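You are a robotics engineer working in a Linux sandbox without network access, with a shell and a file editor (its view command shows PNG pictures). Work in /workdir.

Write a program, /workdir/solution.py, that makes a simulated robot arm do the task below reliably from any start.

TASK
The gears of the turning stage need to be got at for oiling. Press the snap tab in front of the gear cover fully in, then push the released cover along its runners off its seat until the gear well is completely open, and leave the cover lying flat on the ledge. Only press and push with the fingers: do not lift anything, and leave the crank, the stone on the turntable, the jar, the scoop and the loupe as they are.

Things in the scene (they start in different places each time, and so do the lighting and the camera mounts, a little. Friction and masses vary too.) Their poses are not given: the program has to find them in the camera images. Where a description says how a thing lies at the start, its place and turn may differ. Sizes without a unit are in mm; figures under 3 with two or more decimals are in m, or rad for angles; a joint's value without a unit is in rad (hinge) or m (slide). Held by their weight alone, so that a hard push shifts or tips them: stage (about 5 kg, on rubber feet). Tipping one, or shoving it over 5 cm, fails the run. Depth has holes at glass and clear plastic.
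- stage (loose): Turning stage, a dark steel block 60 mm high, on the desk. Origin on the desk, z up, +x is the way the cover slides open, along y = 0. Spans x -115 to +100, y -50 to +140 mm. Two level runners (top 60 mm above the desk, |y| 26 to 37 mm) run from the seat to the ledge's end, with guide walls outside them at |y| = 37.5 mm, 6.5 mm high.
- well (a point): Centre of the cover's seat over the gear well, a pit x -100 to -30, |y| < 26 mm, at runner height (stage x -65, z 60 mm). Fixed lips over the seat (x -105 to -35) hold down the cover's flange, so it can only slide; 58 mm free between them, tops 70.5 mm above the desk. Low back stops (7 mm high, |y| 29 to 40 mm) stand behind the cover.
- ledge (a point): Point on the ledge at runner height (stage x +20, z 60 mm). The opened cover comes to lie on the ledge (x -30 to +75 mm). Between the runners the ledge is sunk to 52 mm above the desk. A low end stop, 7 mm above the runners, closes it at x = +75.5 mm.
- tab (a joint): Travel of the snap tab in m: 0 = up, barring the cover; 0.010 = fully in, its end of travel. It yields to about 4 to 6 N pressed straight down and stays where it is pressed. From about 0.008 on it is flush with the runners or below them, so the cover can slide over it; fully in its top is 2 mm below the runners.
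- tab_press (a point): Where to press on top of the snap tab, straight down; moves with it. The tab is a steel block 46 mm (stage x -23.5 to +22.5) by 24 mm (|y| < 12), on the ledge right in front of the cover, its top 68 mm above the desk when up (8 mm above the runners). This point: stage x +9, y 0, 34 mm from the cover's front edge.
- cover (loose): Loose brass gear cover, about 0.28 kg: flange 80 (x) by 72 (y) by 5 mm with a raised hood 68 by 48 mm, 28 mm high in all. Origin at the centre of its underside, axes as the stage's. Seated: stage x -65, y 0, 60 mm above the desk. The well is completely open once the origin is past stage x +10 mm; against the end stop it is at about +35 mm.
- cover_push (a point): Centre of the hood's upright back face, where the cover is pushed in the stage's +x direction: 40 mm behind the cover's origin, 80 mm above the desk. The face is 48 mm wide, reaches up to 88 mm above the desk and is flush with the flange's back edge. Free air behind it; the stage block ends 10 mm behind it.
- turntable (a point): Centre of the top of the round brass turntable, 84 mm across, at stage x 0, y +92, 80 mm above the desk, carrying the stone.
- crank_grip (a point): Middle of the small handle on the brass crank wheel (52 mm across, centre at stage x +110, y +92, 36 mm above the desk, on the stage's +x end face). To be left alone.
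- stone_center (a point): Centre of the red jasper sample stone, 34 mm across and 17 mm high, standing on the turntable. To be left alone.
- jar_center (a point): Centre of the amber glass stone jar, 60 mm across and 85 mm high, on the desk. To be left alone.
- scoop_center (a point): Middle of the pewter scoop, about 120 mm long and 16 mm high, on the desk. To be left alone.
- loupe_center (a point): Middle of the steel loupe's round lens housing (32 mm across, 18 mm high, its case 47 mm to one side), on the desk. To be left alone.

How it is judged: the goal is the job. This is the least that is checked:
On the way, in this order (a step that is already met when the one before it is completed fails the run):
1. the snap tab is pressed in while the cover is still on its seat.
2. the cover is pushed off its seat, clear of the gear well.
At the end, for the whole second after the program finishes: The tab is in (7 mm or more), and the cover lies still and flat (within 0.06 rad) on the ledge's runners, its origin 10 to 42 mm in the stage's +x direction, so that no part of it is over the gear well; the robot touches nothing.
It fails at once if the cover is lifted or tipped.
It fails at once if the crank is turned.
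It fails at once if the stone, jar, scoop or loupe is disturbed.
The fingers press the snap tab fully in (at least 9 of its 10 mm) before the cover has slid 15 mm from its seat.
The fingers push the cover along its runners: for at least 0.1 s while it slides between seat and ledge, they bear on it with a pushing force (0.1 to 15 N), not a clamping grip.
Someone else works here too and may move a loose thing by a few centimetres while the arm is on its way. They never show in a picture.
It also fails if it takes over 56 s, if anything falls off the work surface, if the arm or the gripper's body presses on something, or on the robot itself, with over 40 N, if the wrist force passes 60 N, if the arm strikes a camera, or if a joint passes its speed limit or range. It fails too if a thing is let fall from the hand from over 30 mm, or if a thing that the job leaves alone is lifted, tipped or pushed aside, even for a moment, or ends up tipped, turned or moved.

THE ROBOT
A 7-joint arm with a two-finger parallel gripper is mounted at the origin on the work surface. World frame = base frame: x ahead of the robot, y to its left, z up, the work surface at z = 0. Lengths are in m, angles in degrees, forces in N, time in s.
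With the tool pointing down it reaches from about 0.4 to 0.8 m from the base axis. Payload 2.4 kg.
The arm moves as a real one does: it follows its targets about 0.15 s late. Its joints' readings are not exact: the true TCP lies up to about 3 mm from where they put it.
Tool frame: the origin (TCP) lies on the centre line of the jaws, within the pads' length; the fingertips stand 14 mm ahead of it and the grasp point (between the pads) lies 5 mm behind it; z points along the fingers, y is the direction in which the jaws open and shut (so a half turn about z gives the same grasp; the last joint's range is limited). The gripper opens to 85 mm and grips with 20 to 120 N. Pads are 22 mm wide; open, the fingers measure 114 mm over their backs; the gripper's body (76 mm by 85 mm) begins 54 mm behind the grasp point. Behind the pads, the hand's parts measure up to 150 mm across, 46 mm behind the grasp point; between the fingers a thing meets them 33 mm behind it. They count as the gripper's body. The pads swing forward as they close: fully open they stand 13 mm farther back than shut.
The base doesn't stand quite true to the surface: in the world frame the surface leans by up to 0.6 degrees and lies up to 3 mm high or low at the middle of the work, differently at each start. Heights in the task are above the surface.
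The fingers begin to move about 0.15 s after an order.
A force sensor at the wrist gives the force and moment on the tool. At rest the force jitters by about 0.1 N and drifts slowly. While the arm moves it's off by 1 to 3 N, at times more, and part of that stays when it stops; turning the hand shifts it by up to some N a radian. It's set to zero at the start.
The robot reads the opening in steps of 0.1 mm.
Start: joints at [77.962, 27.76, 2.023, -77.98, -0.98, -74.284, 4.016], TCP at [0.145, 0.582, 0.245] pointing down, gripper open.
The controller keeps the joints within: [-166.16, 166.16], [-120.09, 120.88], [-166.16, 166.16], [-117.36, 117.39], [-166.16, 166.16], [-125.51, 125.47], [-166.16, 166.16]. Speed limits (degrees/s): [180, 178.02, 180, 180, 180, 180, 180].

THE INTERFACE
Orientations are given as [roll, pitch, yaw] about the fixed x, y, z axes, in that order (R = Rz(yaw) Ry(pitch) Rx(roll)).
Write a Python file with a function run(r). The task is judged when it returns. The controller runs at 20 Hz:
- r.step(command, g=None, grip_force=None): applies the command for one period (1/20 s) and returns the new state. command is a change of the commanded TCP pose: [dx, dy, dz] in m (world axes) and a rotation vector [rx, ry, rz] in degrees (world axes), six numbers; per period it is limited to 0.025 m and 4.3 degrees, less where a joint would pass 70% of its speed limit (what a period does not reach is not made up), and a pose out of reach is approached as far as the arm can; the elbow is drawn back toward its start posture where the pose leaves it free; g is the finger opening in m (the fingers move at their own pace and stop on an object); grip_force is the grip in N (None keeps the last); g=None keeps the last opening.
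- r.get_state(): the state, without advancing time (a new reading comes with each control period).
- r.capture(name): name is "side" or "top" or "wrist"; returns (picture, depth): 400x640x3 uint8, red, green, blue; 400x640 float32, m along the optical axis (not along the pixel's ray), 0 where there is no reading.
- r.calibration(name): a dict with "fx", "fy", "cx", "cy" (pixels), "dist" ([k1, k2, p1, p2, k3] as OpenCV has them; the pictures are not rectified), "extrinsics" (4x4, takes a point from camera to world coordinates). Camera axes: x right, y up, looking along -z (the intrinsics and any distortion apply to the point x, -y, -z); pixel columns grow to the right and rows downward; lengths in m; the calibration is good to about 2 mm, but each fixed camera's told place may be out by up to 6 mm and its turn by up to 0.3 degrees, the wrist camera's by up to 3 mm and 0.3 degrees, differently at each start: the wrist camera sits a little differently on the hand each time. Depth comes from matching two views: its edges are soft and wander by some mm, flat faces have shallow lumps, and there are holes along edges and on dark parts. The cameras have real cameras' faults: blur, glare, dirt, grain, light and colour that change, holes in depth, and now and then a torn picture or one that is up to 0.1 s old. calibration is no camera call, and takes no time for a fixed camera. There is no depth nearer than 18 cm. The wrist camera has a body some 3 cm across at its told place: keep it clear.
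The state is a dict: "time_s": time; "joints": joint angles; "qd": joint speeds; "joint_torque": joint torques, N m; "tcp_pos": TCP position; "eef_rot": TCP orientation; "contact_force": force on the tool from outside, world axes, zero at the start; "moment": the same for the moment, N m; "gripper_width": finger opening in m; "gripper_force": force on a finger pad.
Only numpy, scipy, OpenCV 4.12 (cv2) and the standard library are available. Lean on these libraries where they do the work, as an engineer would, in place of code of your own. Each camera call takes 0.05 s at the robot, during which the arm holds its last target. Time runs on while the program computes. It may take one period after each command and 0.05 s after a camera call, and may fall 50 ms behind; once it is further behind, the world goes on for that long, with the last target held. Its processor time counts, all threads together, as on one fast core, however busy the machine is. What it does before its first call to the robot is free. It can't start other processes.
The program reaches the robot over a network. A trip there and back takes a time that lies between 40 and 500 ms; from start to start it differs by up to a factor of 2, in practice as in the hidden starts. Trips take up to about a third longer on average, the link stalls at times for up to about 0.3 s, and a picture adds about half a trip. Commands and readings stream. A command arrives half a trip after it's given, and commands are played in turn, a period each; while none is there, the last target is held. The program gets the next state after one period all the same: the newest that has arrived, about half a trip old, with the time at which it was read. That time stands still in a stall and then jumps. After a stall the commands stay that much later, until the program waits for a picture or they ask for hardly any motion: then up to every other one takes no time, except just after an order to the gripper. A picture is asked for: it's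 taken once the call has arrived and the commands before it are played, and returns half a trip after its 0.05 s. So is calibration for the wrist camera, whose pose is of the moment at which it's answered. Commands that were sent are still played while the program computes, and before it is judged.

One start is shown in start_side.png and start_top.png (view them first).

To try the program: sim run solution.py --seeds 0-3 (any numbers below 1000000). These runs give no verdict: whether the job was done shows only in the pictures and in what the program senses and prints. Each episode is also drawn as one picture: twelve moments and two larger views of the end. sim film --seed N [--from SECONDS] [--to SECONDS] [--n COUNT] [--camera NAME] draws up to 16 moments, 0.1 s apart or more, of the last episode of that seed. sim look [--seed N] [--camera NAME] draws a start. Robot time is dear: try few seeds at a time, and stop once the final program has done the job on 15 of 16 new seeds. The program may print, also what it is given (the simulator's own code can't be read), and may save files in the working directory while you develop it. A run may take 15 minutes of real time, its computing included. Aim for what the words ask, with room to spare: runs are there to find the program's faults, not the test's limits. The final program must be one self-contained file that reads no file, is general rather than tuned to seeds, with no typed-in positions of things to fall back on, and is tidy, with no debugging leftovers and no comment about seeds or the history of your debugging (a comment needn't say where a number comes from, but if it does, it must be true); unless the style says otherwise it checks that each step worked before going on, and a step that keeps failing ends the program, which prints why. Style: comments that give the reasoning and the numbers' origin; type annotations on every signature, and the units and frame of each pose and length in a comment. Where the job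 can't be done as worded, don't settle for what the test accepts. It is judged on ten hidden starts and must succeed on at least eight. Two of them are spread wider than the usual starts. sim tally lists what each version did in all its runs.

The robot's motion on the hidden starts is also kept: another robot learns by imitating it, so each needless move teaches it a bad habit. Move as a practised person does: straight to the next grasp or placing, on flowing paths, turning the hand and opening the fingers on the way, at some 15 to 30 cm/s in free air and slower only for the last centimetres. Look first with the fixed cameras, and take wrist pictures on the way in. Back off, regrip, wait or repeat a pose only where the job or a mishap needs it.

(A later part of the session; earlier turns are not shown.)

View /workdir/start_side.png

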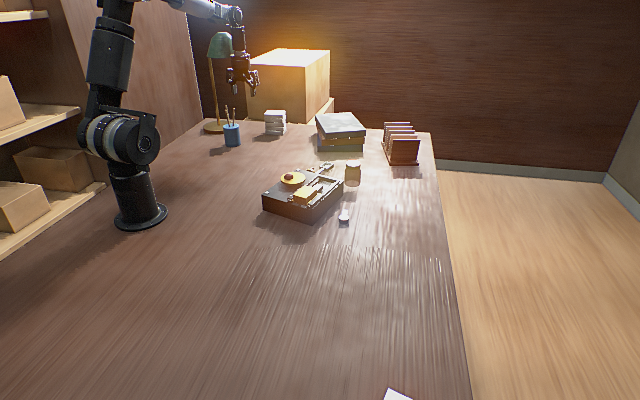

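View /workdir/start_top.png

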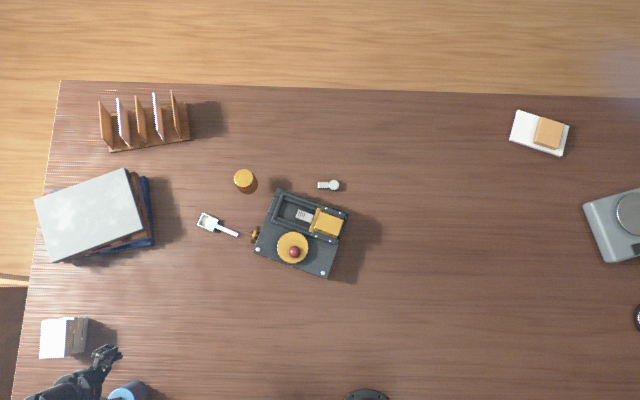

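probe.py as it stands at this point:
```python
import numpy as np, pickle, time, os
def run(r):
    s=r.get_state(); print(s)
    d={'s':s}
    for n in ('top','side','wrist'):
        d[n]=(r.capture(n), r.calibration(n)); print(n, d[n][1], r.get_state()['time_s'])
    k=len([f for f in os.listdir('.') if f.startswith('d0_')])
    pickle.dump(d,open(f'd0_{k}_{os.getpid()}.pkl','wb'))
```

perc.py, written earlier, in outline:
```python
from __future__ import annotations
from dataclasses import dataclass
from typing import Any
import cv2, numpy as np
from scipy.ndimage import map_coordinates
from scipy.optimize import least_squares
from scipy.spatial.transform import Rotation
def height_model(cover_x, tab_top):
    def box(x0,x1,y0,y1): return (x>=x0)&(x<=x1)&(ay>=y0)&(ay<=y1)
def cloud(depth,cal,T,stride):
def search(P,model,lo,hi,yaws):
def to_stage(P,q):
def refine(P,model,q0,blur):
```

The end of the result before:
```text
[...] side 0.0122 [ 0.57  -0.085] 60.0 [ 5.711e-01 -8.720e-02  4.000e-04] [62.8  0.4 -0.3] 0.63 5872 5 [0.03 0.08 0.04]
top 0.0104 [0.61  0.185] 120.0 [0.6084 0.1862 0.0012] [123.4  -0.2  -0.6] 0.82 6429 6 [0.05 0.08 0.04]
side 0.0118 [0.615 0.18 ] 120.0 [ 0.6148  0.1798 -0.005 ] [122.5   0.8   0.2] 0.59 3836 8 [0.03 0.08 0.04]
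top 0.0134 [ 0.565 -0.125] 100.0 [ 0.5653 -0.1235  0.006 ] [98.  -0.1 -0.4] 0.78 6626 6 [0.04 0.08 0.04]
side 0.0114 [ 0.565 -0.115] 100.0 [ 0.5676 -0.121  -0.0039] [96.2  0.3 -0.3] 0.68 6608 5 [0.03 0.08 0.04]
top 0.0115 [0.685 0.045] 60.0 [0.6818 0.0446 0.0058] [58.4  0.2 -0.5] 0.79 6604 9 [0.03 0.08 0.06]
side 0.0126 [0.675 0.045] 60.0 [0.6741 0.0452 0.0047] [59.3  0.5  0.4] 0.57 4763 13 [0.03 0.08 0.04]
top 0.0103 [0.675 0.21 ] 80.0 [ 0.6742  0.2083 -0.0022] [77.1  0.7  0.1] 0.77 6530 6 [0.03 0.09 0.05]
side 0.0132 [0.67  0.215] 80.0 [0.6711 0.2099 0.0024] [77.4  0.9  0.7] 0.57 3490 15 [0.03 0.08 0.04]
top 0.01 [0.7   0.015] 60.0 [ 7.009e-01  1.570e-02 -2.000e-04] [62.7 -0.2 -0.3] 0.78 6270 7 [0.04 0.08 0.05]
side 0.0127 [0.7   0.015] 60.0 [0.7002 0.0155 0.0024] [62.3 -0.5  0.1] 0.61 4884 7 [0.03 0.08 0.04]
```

```bash
cd /workdir; cat perc.py > probe.py; cat >> probe.py <<'E'
import pickle,os
def run(r):
    m=height_model(-.065,.068)
    log=[];pics=[]
    s=r.get_state()
    def pose(s):
        T=np.eye(4);T[:3,:3]=Rotation.from_euler('xyz',s['eef_rot'],degrees=True).as_matrix();T[:3,3]=s['tcp_pos'];return T
    cw=r.calibration('wrist'); s=r.get_state(); X=np.linalg.inv(pose(s))@cw['extrinsics']
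    c=r.calibration('top'); im,dep=r.capture('top')
    P=cloud(dep,c,c['extrinsics'],2)
    b=search(P,m,(.3,-.4),(.85,.4),np.radians(np.arange(0,360,10)))
    q,*_=refine(P,m,np.array([b[1],b[2],0,b[3]]),4); print('top',q.round(4))
    cur=[s['tcp_pos'].copy(),Rotation.from_matrix(pose(s)[:3,:3])]
    def W(q,x,y,z): return q[:3]+Rotation.from_euler('z',q[3]).apply([x,y,z+.014])
    def step(p,R):
        s=r.step(np.r_[p-cur[0],(R*cur[1].inv()).as_rotvec(degrees=True)],0.0,20);cur[:]=p,R;log.append((p,s));return s
    def go(p,yaw,T):
        p0,R0=cur;dR=(Rotation.from_euler('xyz',[np.pi,0,yaw])*R0.inv()).as_rotvec();n=int(T*20)
        for i in range(1,n+1):
            u=i/n;u=u*u*(3-2*u);step(p0+u*(p-p0),Rotation.from_rotvec(u*dR)*R0)
    def look(q):
        im,dep=r.capture('wrist');s=r.get_state();T=pose(s)@X;pics.append((im,dep,cw,T,s))
        P=cloud(dep,cw,T,3)
        b=search(P,m,q[:2]-.07,q[:2]+.07,q[3]+np.radians(np.arange(-20,21,5)))
        q,inl,n,nf=refine(P,m,np.array([b[1],b[2],q[2],b[3]]),2);print('wrist',s['time_s'],q.round(4),inl,s['tcp_pos']-cur[0]);return q
    go(W(q,.009,0,.14),q[3],3.5)
    q=look(q);q=look(q)
    go(W(q,.009,0,.076),q[3],1); go(cur[0],q[3],.5)
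    f0=r.get_state()['contact_force']
    for i in range(100):
        s=step(cur[0]-[0,0,.0004],cur[1])
        if s['contact_force'][2]-f0[2]>12:break
    go(cur[0],q[3],.8)
    go(W(q,.009,0,.11),q[3],.6)
    go(W(q,-.13,0,.11),q[3],1);go(cur[0],q[3],.3)
    look(q)
    go(W(q,-.13,0,.076),q[3],.6)
    go(W(q,-.026,0,.076),q[3],2.5);go(cur[0],q[3],.3)
    go(W(q,-.04,0,.076),q[3],.4)
    go(W(q,-.04,0,.14),q[3],.8);go(cur[0],q[3],.3)
    im,dep=r.capture('wrist');s=r.get_state();T=pose(s)@X;pics.append((im,dep,cw,T,s))
    pickle.dump((log,pics,q),open(f'data/p_{q[0]:.3f}.pkl','wb'))
E
sim run probe.py --seeds 0-2; ls data pics; python -c "import matplotlib"
```

```text
seed 0: ran (17.99 s, 0.28 s of it while the program computed)
  peaks (forces smoothed over 0.04 s; joint_speed as a share of its limit): {'wrist_N': 31.53, 'joint_speed': 0.19}
  printed:
    top [ 0.6826  0.0445  0.005   1.0247 -0.0011 -0.0037]
    wrist 3.9833 [ 0.6791  0.0384  0.      1.0217 -0.0045  0.0136] 0.8928709055876686 [-0.00118124  0.00059962  0.00074632]
    wrist 4.3 [ 6.7710e-01  4.0200e-02  5.0000e-04  1.0192e+00 -4.3000e-03  1.3400e-02] 0.89858666005455 [-0.0001016   0.00048776  0.00092768]
    wrist 11.3917 [ 6.755e-01  3.560e-02 -4.000e-04  9.991e-01 -3.500e-03  1.050e-02] 0.9266373524647072 [0.00024459 0.00032059 0.00045817]
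seed 1: ran (18.0 s, 0.27 s of it while the program computed)
  peaks (forces smoothed over 0.04 s; joint_speed as a share of its limit): {'wrist_N': 25.88, 'joint_speed': 0.26}
  printed:
    top [ 6.0930e-01  1.8660e-01  1.5000e-03  2.1644e+00  1.8000e-03 -1.0700e-02]
    wrist 4.025 [ 6.1540e-01  1.7200e-01 -1.7000e-03  2.1427e+00 -3.1000e-03  1.3700e-02] 0.8945704467353952 [-0.00073298  0.00037592  0.00075459]
    wrist 4.2833 [ 6.1320e-01  1.7360e-01 -1.1000e-03  2.1349e+00 -2.4000e-03  1.3500e-02] 0.9027777777777778 [-0.0001405   0.00038394  0.00082483]
    wrist 11.4583 [ 0.6167  0.1714 -0.0022  2.1149 -0.0045  0.0119] 0.9316741019018548 [-0.00020839  0.00104293  0.00059465]
seed 2: ran (18.0 s, 0.39 s of it while the program computed)
  peaks (forces smoothed over 0.04 s; joint_speed as a share of its limit): {'wrist_N': 33.16, 'joint_speed': 0.23}
  printed:
    top [ 0.5718 -0.0914  0.0029  1.1012  0.0176 -0.0103]
    wrist 3.9833 [ 5.6810e-01 -9.4800e-02 -2.9000e-03  1.1048e+00  9.0000e-04  2.8000e-03] 0.9101577287066246 [-0.00112847  0.00098827  0.00030466]
    wrist 4.2583 [ 0.5664 -0.0922 -0.0025  1.1065  0.0029  0.0033] 0.9054483264109455 [-8.26866710e-05  3.99478189e-04  2.72499116e-04]
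    wrist 11.425 [ 5.6540e-01 -9.6200e-02 -3.6000e-03  1.0959e+00 -3.9000e-03  4.0000e-04] 0.9253214638971315 [-5.01464169e-05  8.43586063e-06  7.58795184e-05]
seed 0 drawn, picture: /workdir/pics/film_9_0.png
seed 1 drawn, picture: /workdir/pics/film_9_1.png
seed 2 drawn, picture: /workdir/pics/film_9_2.png
3 run
data:
d0_0_868.pkl
d0_1_865.pkl
d0_2_866.pkl
d0_3_867.pkl
d0_4_1528.pkl
d0_5_1526.pkl
p_0.566.pkl
p_0.613.pkl
p_0.677.pkl

pics:
film_9_0.png
film_9_1.png
film_9_2.png
Traceback (most recent call last):
  File "<string>", line 1, in <module>
    import matplotlib
ModuleNotFoundError: No module named 'matplotlib'
```

```bash
cd /workdir; cat > t2.py <<'E'
from perc import *
import pickle,glob
rows=[]
for f in sorted(glob.glob('data/p_*')):
    log,pics,q=pickle.load(open(f,'rb'))
    rows.append(np.hstack([p[0][...,::-1] for p in pics[1:]]))
    if '566' in f or '613' in f:
      for i,(p,s) in enumerate(log):
        if 92<i<175 or (i>200 and i%3==0):
            R=Rotation.from_euler('z',-q[3])
            print(i,round(s['time_s'],2),(to_stage(p[None],q)[0]*1000-[0,0,14]).round(1),(to_stage(s['tcp_pos'][None],q)[0]*1000-[0,0,14]).round(1),R.apply(s['contact_force']).round(1),s['gripper_width'],round(s['gripper_force'],1),s['joints'][6].round())
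cv2.imwrite('a.png',np.vstack(rows))
E
python t2.py
```

View /workdir/a.png

View /workdir/pics/film_9_1.png

```text
93 5.54 [ 9.  0. 76.] [ 9.   0.1 77.2] [-0.5  0.4 -0.1] 0.0 0.0 -73.0
94 5.59 [ 9.  0. 76.] [ 9.   0.  76.6] [-0.2  0.4  0. ] 0.0 0.0 -73.0
95 5.65 [ 9.  0. 76.] [ 9.  -0.  76.1] [-0.2  0.1 -0. ] 0.0 0.0 -72.0
96 5.7 [ 9.  0. 76.] [ 9.  -0.  75.7] [-0.3 -0.1  0.3] 0.0 0.0 -72.0
97 5.75 [ 9.  0. 76.] [ 9.   0.  75.4] [-0.5 -0.2  0. ] 0.0 0.0 -72.0
98 5.8 [ 9.  0. 76.] [ 8.9  0.1 75.2] [-0.4 -0.1  0.2] 0.0 0.0 -72.0
99 5.85 [ 9.  0. 76.] [ 9.   0.1 75.3] [-0.5 -0.   0.2] 0.0 0.0 -72.0
100 5.9 [ 9.   0.  75.6] [ 9.   0.1 75.4] [-0.4 -0.   0.3] 0.0 0.0 -72.0
101 5.95 [ 9.   0.  75.2] [ 9.   0.  75.6] [-0.3  0.1  0.2] 0.0 0.0 -72.0
102 6.0 [ 9.   0.  74.8] [ 9.  -0.  75.7] [-0.3  0.   0.3] 0.0 0.0 -72.0
103 6.05 [ 9.   0.  74.4] [ 9.  -0.1 75.8] [-0.3  0.2  0.4] 0.0 0.0 -72.0
104 6.1 [ 9.  0. 74.] [ 9.  -0.1 75.7] [-0.2  0.1  0.2] 0.0 0.0 -72.0
105 6.15 [ 9.   0.  73.6] [ 9.  -0.1 75.4] [-0.1  0.1  0.2] 0.0 0.0 -72.0
106 6.2 [ 9.   0.  73.2] [ 9.  -0.1 75.1] [-0.1 -0.2  0.1] 0.0 0.0 -72.0
107 6.25 [ 9.   0.  72.8] [ 9.  -0.1 74.7] [-0.4 -0.2  0.2] 0.0 0.0 -72.0
108 6.3 [ 9.   0.  72.4] [ 9.  -0.1 74.4] [-0.3 -0.5  0. ] 0.0 0.0 -72.0
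109 6.34 [ 9.  0. 72.] [ 9.  -0.1 74.1] [-0.2 -0.2  0. ] 0.0 0.0 -72.0
110 6.4 [ 9.   0.  71.6] [ 9.  -0.1 73.7] [-0.5 -0.1 -0. ] 0.0 0.0 -72.0
111 6.45 [ 9.   0.  71.2] [ 9.  -0.1 73.3] [-0.4 -0.2  0.2] 0.0 0.0 -71.0
112 6.5 [ 9.   0.  70.8] [ 9.1 -0.1 73. ] [-0.6 -0.1 -0.1] 0.0 0.0 -71.0
113 6.55 [ 9.   0.  70.4] [ 9.1 -0.2 72.7] [-0.4 -0.2 -0. ] 0.0 0.0 -71.0
114 6.6 [ 9.  0. 70.] [ 9.1 -0.2 72.4] [-0.7  0.  -0.1] 0.0 0.0 -71.0
115 6.65 [ 9.   0.  69.6] [ 9.1 -0.2 72. ] [-0.5  0.  -0.1] 0.0 0.0 -71.0
116 6.7 [ 9.   0.  69.2] [ 9.1 -0.2 71.7] [-0.3 -0.1 -0.1] 0.0 0.0 -71.0
117 6.74 [ 9.   0.  68.8] [ 9.1 -0.2 71.5] [-0.2 -0.2 -0. ] 0.0 0.0 -71.0
118 6.79 [ 9.   0.  68.4] [ 9.1 -0.3 71.2] [-0.1 -0.2 -0.1] 0.0 0.0 -71.0
119 6.85 [ 9.  0. 68.] [ 9.1 -0.3 70.7] [-0.3 -0.3  0.2] 0.0 0.0 -71.0
120 6.9 [ 9.   0.  67.6] [ 9.1 -0.3 70.2] [-0.3 -0.1  0.1] 0.0 0.0 -71.0
121 6.95 [ 9.   0.  67.2] [ 9.1 -0.2 69.7] [-0.2 -0.1 -0. ] 0.0 0.0 -71.0
122 7.0 [ 9.   0.  66.8] [ 9.1 -0.2 69.1] [-0.2 -0.2  0.1] 0.0 0.0 -71.0
123 7.05 [ 9.   0.  66.4] [ 9.1 -0.1 68.6] [-0.3 -0.   0.1] 0.0 0.0 -71.0
124 7.1 [ 9.  0. 66.] [ 9.1 -0.1 68.2] [-0.3  0.7  4.2] 0.0 2.0 -71.0
125 7.15 [ 9.   0.  65.6] [ 9.1 -0.1 68. ] [-0.3  1.2  4.4] 0.0 2.0 -71.0
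126 7.2 [ 9.   0.  65.2] [ 9.1 -0.2 67.7] [-0.6  1.4  4.4] 0.0 2.1 -71.0
127 7.24 [ 9.   0.  64.8] [ 9.1 -0.1 67.3] [-0.6  1.3  4.4] 0.0 2.1 -71.0
128 7.3 [ 9.   0.  64.4] [ 9.1 -0.1 66.8] [-0.5  1.2  4.4] 0.0 2.1 -71.0
129 7.35 [ 9.  0. 64.] [ 9.1 -0.1 66.3] [-0.3  1.5  4.2] 0.0 2.1 -71.0
130 7.4 [ 9.   0.  63.6] [ 9.1 -0.1 65.8] [-0.3  1.3  4.2] 0.0 2.1 -71.0
131 7.45 [ 9.   0.  63.2] [ 9.1 -0.1 65.3] [-0.3  1.1  4.2] 0.0 2.1 -71.0
132 7.49 [ 9.   0.  62.8] [ 9.1 -0.1 65. ] [-0.2  1.1  4.3] 0.0 2.1 -71.0
133 7.55 [ 9.   0.  62.4] [ 9.1 -0.1 64.5] [-0.3  1.   4.3] 0.0 2.1 -71.0
134 7.6 [ 9.  0. 62.] [ 9.1 -0.1 64. ] [-0.2  1.   4.3] 0.0 2.1 -71.0
135 7.65 [ 9.   0.  61.6] [ 9.1 -0.1 63.6] [-0.4  1.   4.2] 0.0 2.1 -70.0
136 7.7 [ 9.   0.  61.2] [ 9.1 -0.1 63.2] [-0.1  0.9  3.9] 0.0 2.1 -70.0
137 7.75 [ 9.   0.  60.8] [ 9.1 -0.1 62.8] [-0.2  0.9  3.9] 0.0 2.1 -70.0
138 7.8 [ 9.   0.  60.4] [ 9.1 -0.1 62.4] [-0.2  1.   4.1] 0.0 2.1 -70.0
139 7.85 [ 9.  0. 60.] [ 9.1 -0.1 62. ] [-0.3  0.9  4. ] 0.0 2.1 -70.0
140 7.9 [ 9.   0.  59.6] [ 9.1 -0.1 61.6] [-0.3  1.   4. ] 0.0 2.1 -70.0
141 7.95 [ 9.   0.  59.2] [ 9.1 -0.1 61.2] [-0.2  0.8  4.1] 0.0 2.1 -70.0
142 8.0 [ 9.   0.  58.8] [ 9.1 -0.1 60.8] [-0.1  0.5  4.3] 0.0 2.1 -70.0
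143 8.05 [ 9.   0.  58.4] [ 9.1 -0.1 60.4] [0.1 0.6 4.2] 0.0 2.1 -70.0
144 8.1 [ 9.  0. 58.] [ 9.1 -0.1 60. ] [0.1 0.4 4.6] 0.0 2.1 -70.0
145 8.15 [ 9.   0.  57.6] [ 9.1 -0.1 59.6] [0.1 0.4 4.3] 0.0 2.1 -70.0
146 8.19 [ 9.   0.  57.2] [ 9.1 -0.1 59.2] [0.2 0.4 4.2] 0.0 2.1 -70.0
147 8.25 [ 9.   0.  56.8] [ 9.1 -0.1 58.8] [0.2 0.7 4.2] 0.0 2.1 -70.0
148 8.3 [ 9.   0.  56.4] [ 9.1 -0.1 58.4] [0.3 0.7 4.2] 0.0 2.1 -70.0
149 8.35 [ 9.  0. 56.] [ 9.1 -0.1 58.1] [0.4 1.4 9.3] 0.0 4.6 -70.0
150 8.4 [ 9.   0.  55.6] [ 9.1 -0.2 58. ] [ 0.2  2.3 11.1] 0.0 5.5 -70.0
151 8.45 [ 9.   0.  55.2] [ 9.1 -0.2 58. ] [ 0.1  3.  13.4] 0.0 6.7 -70.0
152 8.5 [ 9.   0.  55.2] [ 9.1 -0.2 57.9] [ 0.1  3.8 16.2] 0.0 8.1 -70.0
153 8.55 [ 9.   0.  55.2] [ 9.1 -0.2 57.8] [-0.   4.6 18.7] 0.0 9.4 -70.0
154 8.6 [ 9.   0.  55.2] [ 9.1 -0.2 57.8] [-0.2  5.4 21.2] 0.0 10.6 -70.0
155 8.64 [ 9.   0.  55.2] [ 9.1 -0.2 57.7] [-0.3  5.8 23.1] 0.0 11.6 -70.0
156 8.7 [ 9.   0.  55.2] [ 9.1 -0.3 57.6] [-0.3  6.4 25.1] 0.0 12.5 -70.0
157 8.75 [ 9.   0.  55.2] [ 9.1 -0.3 57.6] [-0.3  6.9 26.4] 0.0 13.3 -70.0
158 8.8 [ 9.   0.  55.2] [ 9.1 -0.3 57.6] [-0.4  7.3 27.9] 0.0 14.0 -70.0
159 8.85 [ 9.   0.  55.2] [ 9.1 -0.3 57.5] [-0.3  7.8 29.3] 0.0 14.6 -70.0
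160 8.9 [ 9.   0.  55.2] [ 9.1 -0.3 57.5] [-0.3  8.2 30.6] 0.0 15.3 -70.0
161 8.95 [ 9.   0.  55.2] [ 9.1 -0.3 57.4] [-0.4  8.6 31.9] 0.0 16.0 -70.0
162 8.99 [ 9.   0.  55.2] [ 9.1 -0.3 57.4] [-0.5  8.9 32.1] 0.0 16.0 -70.0
163 9.05 [ 9.   0.  55.2] [ 9.1 -0.3 57.4] [-0.4  8.4 31.6] 0.0 15.8 -70.0
164 9.1 [ 9.   0.  55.2] [ 9.1 -0.3 57.4] [-0.4  8.3 31.4] 0.0 15.7 -70.0
165 9.15 [ 9.   0.  55.2] [ 9.1 -0.3 57.4] [-0.4  8.2 31.4] 0.0 15.7 -70.0
166 9.2 [ 9.   0.  55.2] [ 9.1 -0.3 57.4] [-0.3  8.3 31.4] 0.0 15.7 -70.0
167 9.25 [ 9.   0.  55.2] [ 9.1 -0.3 57.4] [-0.3  8.1 31.3] 0.0 15.7 -70.0
168 9.29 [ 9.   0.  56.3] [ 9.1 -0.3 57.4] [-0.4  8.  31.2] 0.0 15.6 -70.0
169 9.34 [ 9.   0.  59.3] [ 9.1 -0.3 57.4] [-0.3  8.  31.2] 0.0 15.6 -70.0
170 9.4 [ 9.   0.  63.8] [ 9.1 -0.3 57.4] [-0.3  7.9 31. ] 0.0 15.5 -70.0
171 9.44 [ 9.   0.  69.4] [ 9.1 -0.3 57.5] [-0.4  7.5 28.4] 0.0 14.2 -70.0
172 9.5 [ 9.   0.  75.8] [ 9.1 -0.3 57.7] [-0.8  5.8 18.5] 0.0 9.4 -70.0
173 9.55 [ 9.   0.  82.6] [ 9.1 -0.1 58.2] [-0.4  0.3  0.1] 0.0 0.3 -70.0
174 9.6 [ 9.   0.  89.4] [ 8.9  0.4 59.7] [-0.5 -0.9 -0.8] 0.0 0.0 -69.0
201 10.95 [-130.    0.  110.] [-1.120e+02 -1.000e-01  1.102e+02] [-0.9 -0.4  0.1] 0.0 0.0 -82.0
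204 11.1 [-130.    0.  110.] [-1.269e+02 -1.000e-01  1.101e+02] [-0.9  0.4  0.1] 0.0 0.0 -83.0
207 11.62 [-130.     0.   107.5] [-129.6    0.   110. ] [-0.3 -0.  -0. ] 0.0 0.0 -84.0
210 11.77 [-130.     0.    97.2] [-129.8   -0.3  109.7] [-0.2 -0.   0.4] 0.0 0.0 -84.0
213 11.92 [-130.     0.    84.8] [-129.8   -0.7  104.1] [-0.2 -0.2  0.7] 0.0 0.0 -84.0
216 12.07 [-130.     0.    76.7] [-1.299e+02 -1.000e-01  9.170e+01] [-0.1 -0.3 -0.2] 0.0 0.0 -84.0
219 12.22 [-129.5    0.    76. ] [-130.     0.3   80.5] [-0.3 -0.7 -0.2] 0.0 0.0 -84.0
222 12.37 [-127.1    0.    76. ] [-129.9    0.3   76.3] [-0.3 -0.1 -0.1] 0.0 0.0 -84.0
225 12.52 [-122.9   -0.    76. ] [-129.2   -0.2   76.2] [-0.7 -0.4 -0.1] 0.0 0.0 -83.0
228 12.67 [-117.1    0.    76. ] [-1.264e+02 -1.000e-01  7.610e+01] [-0.7 -0.2  0.2] 0.0 0.0 -83.0
231 12.82 [-110.1    0.    76. ] [-121.1    0.2   76. ] [-0.2  0.1  0.2] 0.0 0.0 -82.0
234 12.97 [-102.1    0.    76. ] [-114.6    0.5   75.6] [-1.1 -0.2  0.1] 0.0 0.5 -82.0
237 13.12 [-93.4   0.   76. ] [-107.     0.2   75.8] [-0.9 -0.2 -0.4] 0.0 0.3 -81.0
240 13.27 [-84.2   0.   76. ] [-98.6   0.   75.9] [-0.3  0.2 -0.6] 0.0 0.3 -80.0
243 13.41 [-74.9   0.   76. ] [-90.1  -0.   76. ] [-1.2 -0.  -0.8] 0.0 0.3 -79.0
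246 13.57 [-65.6   0.   76. ] [-80.4  -0.1  76. ] [-0.8  0.2 -0.6] 0.0 0.3 -78.0
249 13.72 [-56.7   0.   76. ] [-71.1  -0.1  76.1] [-1.3 -0.1 -0.2] 0.0 0.3 -77.0
252 13.87 [-48.5   0.   76. ] [-62.   -0.1  76.1] [-1.2 -0.1 -0. ] 0.0 0.4 -76.0
255 14.02 [-41.1   0.   76. ] [-53.4  -0.2  76.1] [-1.7 -0.   0.5] 0.0 0.4 -75.0
258 14.17 [-34.9   0.   76. ] [-45.5  -0.1  76.1] [-0.8 -0.8  1.2] 0.0 0.4 -74.0
261 14.32 [-30.1   0.   76. ] [-38.6  -0.1  76. ] [-0.5 -0.1  0.7] 0.0 0.4 -73.0
264 14.47 [-27.1   0.   76. ] [-33.   -0.1  76. ] [-1.2  0.   0.8] 0.0 0.4 -73.0
267 14.62 [-26.   0.  76.] [-28.9  -0.1  76. ] [-0.7  0.1  1. ] 0.0 0.4 -72.0
270 14.77 [-26.   0.  76.] [-26.6  -0.1  76. ] [-0.9 -0.   0.7] 0.0 0.4 -72.0
273 14.92 [-26.   0.  76.] [-26.1  -0.1  76. ] [-1.2  0.   0.6] 0.0 0.4 -72.0
276 15.07 [-30.4   0.   76. ] [-26.1  -0.   76. ] [-1.2  0.1  0.9] 0.0 0.4 -72.0
279 15.21 [-37.8  -0.   76. ] [-26.3  -0.1  76. ] [ 0.3  0.2 -0.3] 0.0 0.0 -72.0
282 15.36 [-40.   -0.   76.7] [-31.4  -0.   75.4] [0.2 0.3 0.2] 0.0 0.0 -73.0
285 15.52 [-40.  -0.  86.] [-37.7   0.2  75.6] [-0.5  0.2  0.1] 0.0 0.0 -73.0
288 15.67 [-40.  -0. 102.] [-39.8   0.8  79.3] [ 0.1 -0.  -0.5] 0.0 0.0 -74.0
291 15.82 [-40.   -0.  119.8] [-39.9   0.7  91.9] [0.  0.3 0.1] 0.0 0.0 -74.0
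294 15.97 [-40.   -0.  134.1] [-39.6  -0.  109.5] [-0.5 -0.8  0.1] 0.0 0.0 -74.0
297 16.12 [-40.  -0. 140.] [-39.5  -0.2 126.1] [-0.2  0.5 -0.1] 0.0 0.0 -74.0
300 16.27 [-40.  -0. 140.] [-39.9  -0.4 137.1] [-0.4 -0.4  0.2] 0.0 0.0 -73.0
303 16.42 [-40.  -0. 140.] [-4.040e+01 -1.000e-01  1.396e+02] [-0.3 -0.1 -0.1] 0.0 0.0 -73.0
93 5.56 [ 9.  0. 76.] [ 9.2  0.1 77.7] [ 0.7 -2.2 -0.1] 0.0 0.0 -102.0
94 5.62 [ 9.  0. 76.] [ 9.   0.1 77.1] [ 1.2 -1.7 -0.1] 0.0 0.0 -102.0
95 5.66 [ 9.  0. 76.] [ 8.9 -0.  77. ] [ 1.1 -1.7  0. ] 0.0 0.0 -102.0
96 5.71 [ 9.  0. 76.] [ 8.7 -0.1 77. ] [ 1.1 -1.7 -0.1] 0.0 0.0 -102.0
97 5.77 [ 9.  0. 76.] [ 8.6 -0.1 76.9] [ 1.2 -1.6  0.1] 0.0 0.0 -102.0
98 5.82 [ 9.  0. 76.] [ 8.6 -0.  76.9] [ 1.1 -1.7  0. ] 0.0 0.0 -102.0
99 5.87 [ 9.  0. 76.] [ 8.5  0.  76.9] [ 1.  -1.8  0.2] 0.0 0.0 -102.0
100 5.91 [ 9.   0.  75.6] [ 8.4  0.1 76.8] [ 1.2 -1.7  0. ] 0.0 0.0 -102.0
101 5.96 [ 9.   0.  75.2] [ 8.3  0.2 76.8] [ 1.2 -1.6  0.1] 0.0 0.0 -102.0
102 6.01 [ 9.   0.  74.8] [ 8.3  0.2 76.8] [ 1.1 -1.5  0.1] 0.0 0.0 -102.0
103 6.06 [ 9.   0.  74.4] [ 8.4  0.2 76.7] [ 0.9 -1.6  0.2] 0.0 0.0 -102.0
104 6.12 [ 9.  0. 74.] [ 8.6  0.  76.6] [ 1.2 -1.7  0.1] 0.0 0.0 -102.0
105 6.17 [ 9.   0.  73.6] [ 8.7 -0.1 76.4] [ 1.1 -1.6  0.1] 0.0 0.0 -102.0
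106 6.21 [ 9.   0.  73.2] [ 8.8 -0.1 76.1] [ 1.3 -1.6  0.3] 0.0 0.0 -102.0
107 6.26 [ 9.   0.  72.8] [ 8.9 -0.1 75.7] [ 1.4 -1.7  0.2] 0.0 0.0 -102.0
108 6.32 [ 9.   0.  72.4] [ 8.9 -0.1 75.1] [ 1.3 -1.5 -0.2] 0.0 0.0 -102.0
109 6.36 [ 9.  0. 72.] [ 8.9 -0.1 74.7] [ 1.3 -1.6 -0.1] 0.0 0.0 -102.0
110 6.41 [ 9.   0.  71.6] [ 8.9 -0.1 74.3] [ 1.3 -1.6  0.2] 0.0 0.0 -102.0
111 6.46 [ 9.   0.  71.2] [ 8.9 -0.1 73.9] [ 1.3 -1.6 -0. ] 0.0 0.0 -102.0
112 6.52 [ 9.   0.  70.8] [ 8.9 -0.1 73.4] [ 1.  -1.6  0.1] 0.0 0.0 -102.0
113 6.57 [ 9.   0.  70.4] [ 9.  -0.1 73. ] [ 1.2 -1.9  0. ] 0.0 0.0 -102.0
114 6.62 [ 9.  0. 70.] [ 9.  -0.1 72.6] [ 1.1 -1.9 -0.1] 0.0 0.0 -102.0
115 6.67 [ 9.   0.  69.6] [ 9.  -0.1 72.2] [ 1.  -1.8  0.3] 0.0 0.0 -102.0
116 6.71 [ 9.   0.  69.2] [ 9.  -0.1 71.8] [ 1.  -1.6  0.4] 0.0 0.0 -102.0
117 6.77 [ 9.   0.  68.8] [ 9.  -0.1 71.4] [ 0.9 -1.8  0.2] 0.0 0.0 -102.0
118 6.81 [ 9.   0.  68.4] [ 9.  -0.1 71. ] [ 1.1 -2.1 -0.1] 0.0 0.0 -102.0
119 6.87 [ 9.  0. 68.] [ 9.  -0.1 70.6] [ 1.1 -2.2 -0. ] 0.0 0.0 -102.0
120 6.92 [ 9.   0.  67.6] [ 9.  -0.1 70.2] [ 1.3 -1.9 -0. ] 0.0 0.0 -102.0
121 6.96 [ 9.   0.  67.2] [ 9.  -0.1 69.8] [ 1.3 -2.   0.2] 0.0 0.0 -102.0
122 7.02 [ 9.   0.  66.8] [ 9.  -0.1 69.4] [ 0.9 -2.1  0.2] 0.0 0.0 -102.0
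123 7.06 [ 9.   0.  66.4] [ 9.  -0.1 69. ] [ 0.8 -2.1 -0. ] 0.0 0.0 -102.0
124 7.11 [ 9.  0. 66.] [ 9.  -0.1 68.6] [ 1.1 -2.   0.2] 0.0 0.0 -102.0
125 7.16 [ 9.   0.  65.6] [ 9.  -0.1 68.4] [ 1.6 -1.3  4.2] 0.0 2.0 -102.0
126 7.22 [ 9.   0.  65.2] [ 9.  -0.1 68.2] [ 1.7 -0.6  4.3] 0.0 2.0 -102.0
127 7.26 [ 9.   0.  64.8] [ 9.  -0.1 68. ] [ 1.6 -0.3  4.2] 0.0 2.1 -102.0
128 7.32 [ 9.   0.  64.4] [ 9.  -0.1 67.5] [ 1.5 -0.3  4.4] 0.0 2.1 -102.0
129 7.37 [ 9.  0. 64.] [ 9.  -0.1 67. ] [ 1.6 -0.3  4.5] 0.0 2.1 -102.0
130 7.42 [ 9.   0.  63.6] [ 9.  -0.1 66.5] [ 1.5 -0.4  4.3] 0.0 2.1 -102.0
131 7.46 [ 9.   0.  63.2] [ 9.  -0.1 66.1] [ 1.5 -0.5  4.5] 0.0 2.1 -102.0
132 7.51 [ 9.   0.  62.8] [ 9.  -0.1 65.6] [ 1.6 -0.3  4.5] 0.0 2.1 -102.0
133 7.57 [ 9.   0.  62.4] [ 9.  -0.1 65.1] [ 1.7 -0.3  4.3] 0.0 2.1 -102.0
134 7.62 [ 9.  0. 62.] [ 9.  -0.1 64.6] [ 1.8 -0.4  4.1] 0.0 2.1 -102.0
135 7.67 [ 9.   0.  61.6] [ 9.  -0.1 64.2] [ 1.4 -0.5  4.2] 0.0 2.1 -102.0
136 7.71 [ 9.   0.  61.2] [ 9.  -0.1 63.9] [ 1.6 -0.7  4.3] 0.0 2.1 -102.0
137 7.77 [ 9.   0.  60.8] [ 9.  -0.1 63.4] [ 1.5 -0.6  4.6] 0.0 2.1 -102.0
138 7.81 [ 9.   0.  60.4] [ 9.  -0.1 63. ] [ 1.7 -0.7  4.5] 0.0 2.1 -102.0
139 7.86 [ 9.  0. 60.] [ 9.  -0.1 62.6] [ 1.6 -0.6  4.3] 0.0 2.1 -102.0
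140 7.92 [ 9.   0.  59.6] [ 9.  -0.1 62.2] [ 1.6 -0.4  4.4] 0.0 2.1 -102.0
141 7.96 [ 9.   0.  59.2] [ 9.  -0.1 61.8] [ 1.4 -0.7  4.4] 0.0 2.1 -102.0
142 8.01 [ 9.   0.  58.8] [ 9.  -0.1 61.4] [ 1.6 -0.6  4.5] 0.0 2.1 -102.0
143 8.05 [ 9.   0.  58.4] [ 9.  -0.1 61.1] [ 1.7 -0.6  4.3] 0.0 2.1 -102.0
144 8.11 [ 9.  0. 58.] [ 9.  -0.1 60.6] [ 1.5 -0.6  4.4] 0.0 2.1 -102.0
145 8.16 [ 9.   0.  57.6] [ 9.  -0.1 60.2] [ 1.5 -0.8  4.4] 0.0 2.1 -102.0
146 8.21 [ 9.   0.  57.2] [ 9.  -0.1 59.8] [ 1.8 -0.7  4.2] 0.0 2.1 -102.0
147 8.26 [ 9.   0.  56.8] [ 9.  -0.  59.4] [ 1.7 -0.4  4.3] 0.0 2.1 -102.0
148 8.32 [ 9.   0.  56.4] [ 9.  -0.  58.9] [ 1.7 -0.3  4.4] 0.0 2.1 -102.0
149 8.37 [ 9.  0. 56.] [ 9.  -0.  58.5] [ 1.7 -0.2  4.6] 0.0 2.1 -102.0
150 8.41 [ 9.   0.  55.6] [ 9.  -0.1 58.3] [2.2 0.1 8.2] 0.0 4.0 -102.0
151 8.46 [ 9.   0.  55.2] [ 9.  -0.1 58.2] [ 2.7  0.8 10.5] 0.0 5.1 -102.0
152 8.51 [ 9.   0.  54.8] [ 9.  -0.1 58.2] [ 2.9  1.5 11.8] 0.0 5.7 -102.0
153 8.56 [ 9.   0.  54.4] [ 9.  -0.1 58.1] [ 3.3  2.3 13.9] 0.0 6.8 -102.0
154 8.62 [ 9.   0.  54.4] [ 9.  -0.1 58. ] [ 3.9  3.1 16.5] 0.0 8.1 -102.0
155 8.67 [ 9.   0.  54.4] [ 9.  -0.1 58. ] [ 4.4  3.8 18.7] 0.0 9.2 -102.0
156 8.72 [ 9.   0.  54.4] [ 9.  -0.2 57.9] [ 4.7  4.5 20.7] 0.0 10.2 -102.0
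157 8.76 [ 9.   0.  54.4] [ 9.  -0.2 57.9] [ 4.8  4.8 22. ] 0.0 10.8 -102.0
158 8.81 [ 9.   0.  54.4] [ 9.  -0.2 57.9] [ 5.   5.1 22.3] 0.0 11.0 -102.0
159 8.87 [ 9.   0.  54.4] [ 9.  -0.2 57.8] [ 5.   5.2 23.5] 0.0 11.6 -102.0
160 8.91 [ 9.   0.  54.4] [ 9.  -0.2 57.8] [ 5.   5.3 23.6] 0.0 11.7 -102.0
161 8.96 [ 9.   0.  54.4] [ 9.  -0.2 57.8] [ 5.   5.4 23.7] 0.0 11.7 -102.0
162 9.01 [ 9.   0.  54.4] [ 9.  -0.2 57.8] [ 4.9  5.5 23.7] 0.0 11.7 -102.0
163 9.05 [ 9.   0.  54.4] [ 9.  -0.2 57.8] [ 4.9  5.5 23.7] 0.0 11.7 -102.0
164 9.12 [ 9.   0.  54.4] [ 9.  -0.2 57.8] [ 4.8  5.6 23.8] 0.0 11.7 -102.0
165 9.16 [ 9.   0.  54.4] [ 9.  -0.2 57.8] [ 4.8  5.6 23.8] 0.0 11.7 -102.0
166 9.22 [ 9.   0.  54.4] [ 9.  -0.2 57.8] [ 4.8  5.7 23.8] 0.0 11.7 -101.0
167 9.27 [ 9.   0.  54.4] [ 9.  -0.2 57.8] [ 4.7  5.7 23.8] 0.0 11.7 -101.0
168 9.31 [ 9.   0.  54.4] [ 9.  -0.2 57.8] [ 4.8  5.8 23.8] 0.0 11.7 -101.0
169 9.37 [ 9.   0.  54.4] [ 9.  -0.2 57.8] [ 4.7  5.9 23.9] 0.0 11.8 -101.0
170 9.41 [ 9.   0.  55.5] [ 9.  -0.2 57.8] [ 5.1  5.9 24.1] 0.0 11.8 -101.0
171 9.46 [ 9.   0.  58.5] [ 9.  -0.2 57.8] [ 4.9  5.5 24.4] 0.0 12.1 -101.0
172 9.51 [ 9.   0.  63.1] [ 9.  -0.2 57.8] [ 4.9  5.5 24.7] 0.0 12.2 -101.0
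173 9.56 [ 9.   0.  68.8] [ 9.  -0.2 57.8] [ 4.8  5.4 24.9] 0.0 12.3 -101.0
174 9.62 [ 9.   0.  75.3] [ 9.  -0.2 57.8] [ 4.2  4.2 19.6] 0.0 9.7 -101.0
201 10.96 [-130.    0.  110.] [-108.6    0.2  110.4] [ 0.8 -1.9  1. ] 0.0 0.0 -111.0
204 11.1 [-130.    0.  110.] [-124.8    0.2  110.3] [ 0.5 -1.6  0.1] 0.0 0.0 -112.0
207 11.27 [-130.    0.  110.] [-1.294e+02  1.000e-01  1.104e+02] [ 0.7 -1.7 -0.1] 0.0 0.0 -112.0
210 11.67 [-130.     0.   104.7] [-129.5   -0.3  110.7] [ 0.7 -1.7 -0.2] 0.0 0.0 -112.0
213 11.82 [-130.    0.   93.] [-130.3   -0.6  109.7] [ 0.9 -1.9  0.5] 0.0 0.0 -112.0
216 11.97 [-130.     0.    81.3] [-130.4   -0.7  101.1] [ 0.1 -1.5  0.5] 0.0 0.0 -112.0
219 12.12 [-130.    0.   76.] [-129.9   -0.2   89.2] [ 1.1 -2.2 -0.4] 0.0 0.0 -112.0
222 12.28 [-128.9   -0.    76. ] [-1.296e+02  1.000e-01  7.900e+01] [ 1.1 -1.9 -0.3] 0.0 0.0 -112.0
225 12.42 [-125.9    0.    76. ] [-1.297e+02  1.000e-01  7.670e+01] [ 0.8 -1.7  0.5] 0.0 0.0 -112.0
228 12.57 [-121.1    0.    76. ] [-129.     0.8   75.6] [ 0.9 -1.9  0.4] 0.0 0.0 -112.0
231 12.72 [-114.9   -0.    76. ] [-125.4    0.7   75.8] [ 0.8 -1.4  0.6] 0.0 0.0 -112.0
234 12.87 [-107.5    0.    76. ] [-119.3    0.    76.4] [ 0.7 -2.1 -0.1] 0.0 0.0 -111.0
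237 13.02 [-99.3   0.   76. ] [-112.    -0.5   76.6] [-0.1 -1.4  0.2] 0.0 0.3 -111.0
240 13.17 [-90.4   0.   76. ] [-104.2   -0.4   76.6] [ 0.5 -1.9  0.3] 0.0 0.3 -110.0
243 13.32 [-81.1   0.   76. ] [-95.6  -0.2  76.6] [ 0.4 -2.3 -0.3] 0.0 0.3 -110.0
246 13.47 [-71.8   0.   76. ] [-86.6  -0.2  76.7] [ 0.3 -1.6  0.2] 0.0 0.3 -109.0
249 13.62 [-62.6   0.   76. ] [-77.3  -0.2  76.7] [ 0.1 -1.9  0.1] 0.0 0.3 -108.0
252 13.77 [-53.9   0.   76. ] [-68.6  -0.2  76.7] [-0.1 -2.3  0.2] 0.0 0.4 -108.0
255 13.92 [-45.9   0.   76. ] [-59.6  -0.2  76.8] [ 0.3 -1.7  0.8] 0.0 0.4 -107.0
258 14.07 [-38.9   0.   76. ] [-51.2  -0.1  76.7] [ 0.  -1.6  1. ] 0.0 0.4 -106.0
261 14.22 [-33.1   0.   76. ] [-43.5  -0.1  76.7] [ 0.  -1.9  0.9] 0.0 0.4 -106.0
264 14.38 [-28.9   0.   76. ] [-36.6  -0.1  76.7] [ 0.4 -1.5  0.9] 0.0 0.4 -105.0
267 14.52 [-26.5   0.   76. ] [-31.7  -0.1  76.7] [ 0.6 -1.8  0.6] 0.0 0.4 -105.0
270 14.67 [-26.   0.  76.] [-28.1  -0.1  76.6] [ 0.2 -2.   0.8] 0.0 0.4 -104.0
273 14.82 [-26.   0.  76.] [-26.4  -0.1  76.6] [ 0.1 -1.8  0.7] 0.0 0.4 -104.0
276 14.97 [-26.6   0.   76. ] [-26.2  -0.1  76.6] [ 0.3 -2.   0.8] 0.0 0.4 -104.0
279 15.12 [-33.   0.  76.] [-26.2  -0.1  76.6] [ 0.2 -2.1  0.8] 0.0 0.4 -104.0
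282 15.28 [-39.4  -0.   76. ] [-27.7   0.1  76.8] [ 1.8 -1.8 -0.4] 0.0 0.0 -104.0
285 15.42 [-40.    0.   78.8] [-34.6  -0.2  77.2] [ 0.6 -2.   0.5] 0.0 0.0 -105.0
288 15.53 [-40.    0.   90.8] [-39.1   0.1  76.9] [ 0.9 -1.8 -0.3] 0.0 0.0 -105.0
291 15.72 [-40.   0. 108.] [-40.2   0.9  81.4] [ 1.1 -1.8 -0.6] 0.0 0.0 -105.0
294 15.87 [-40.    0.  125.2] [-39.9   0.4  93.4] [ 0.8 -1.3 -0.3] 0.0 0.0 -105.0
297 16.02 [-40.    0.  137.3] [-40.1  -0.2 111.1] [ 0.9 -1.7  0.2] 0.0 0.0 -105.0
300 16.17 [-40.   0. 140.] [-40.3  -0.4 127.7] [ 1.7 -2.   0.4] 0.0 0.0 -105.0
303 16.32 [-40.   0. 140.] [-40.3  -0.5 138.2] [ 1.1 -2.3  0.5] 0.0 0.0 -105.0
```

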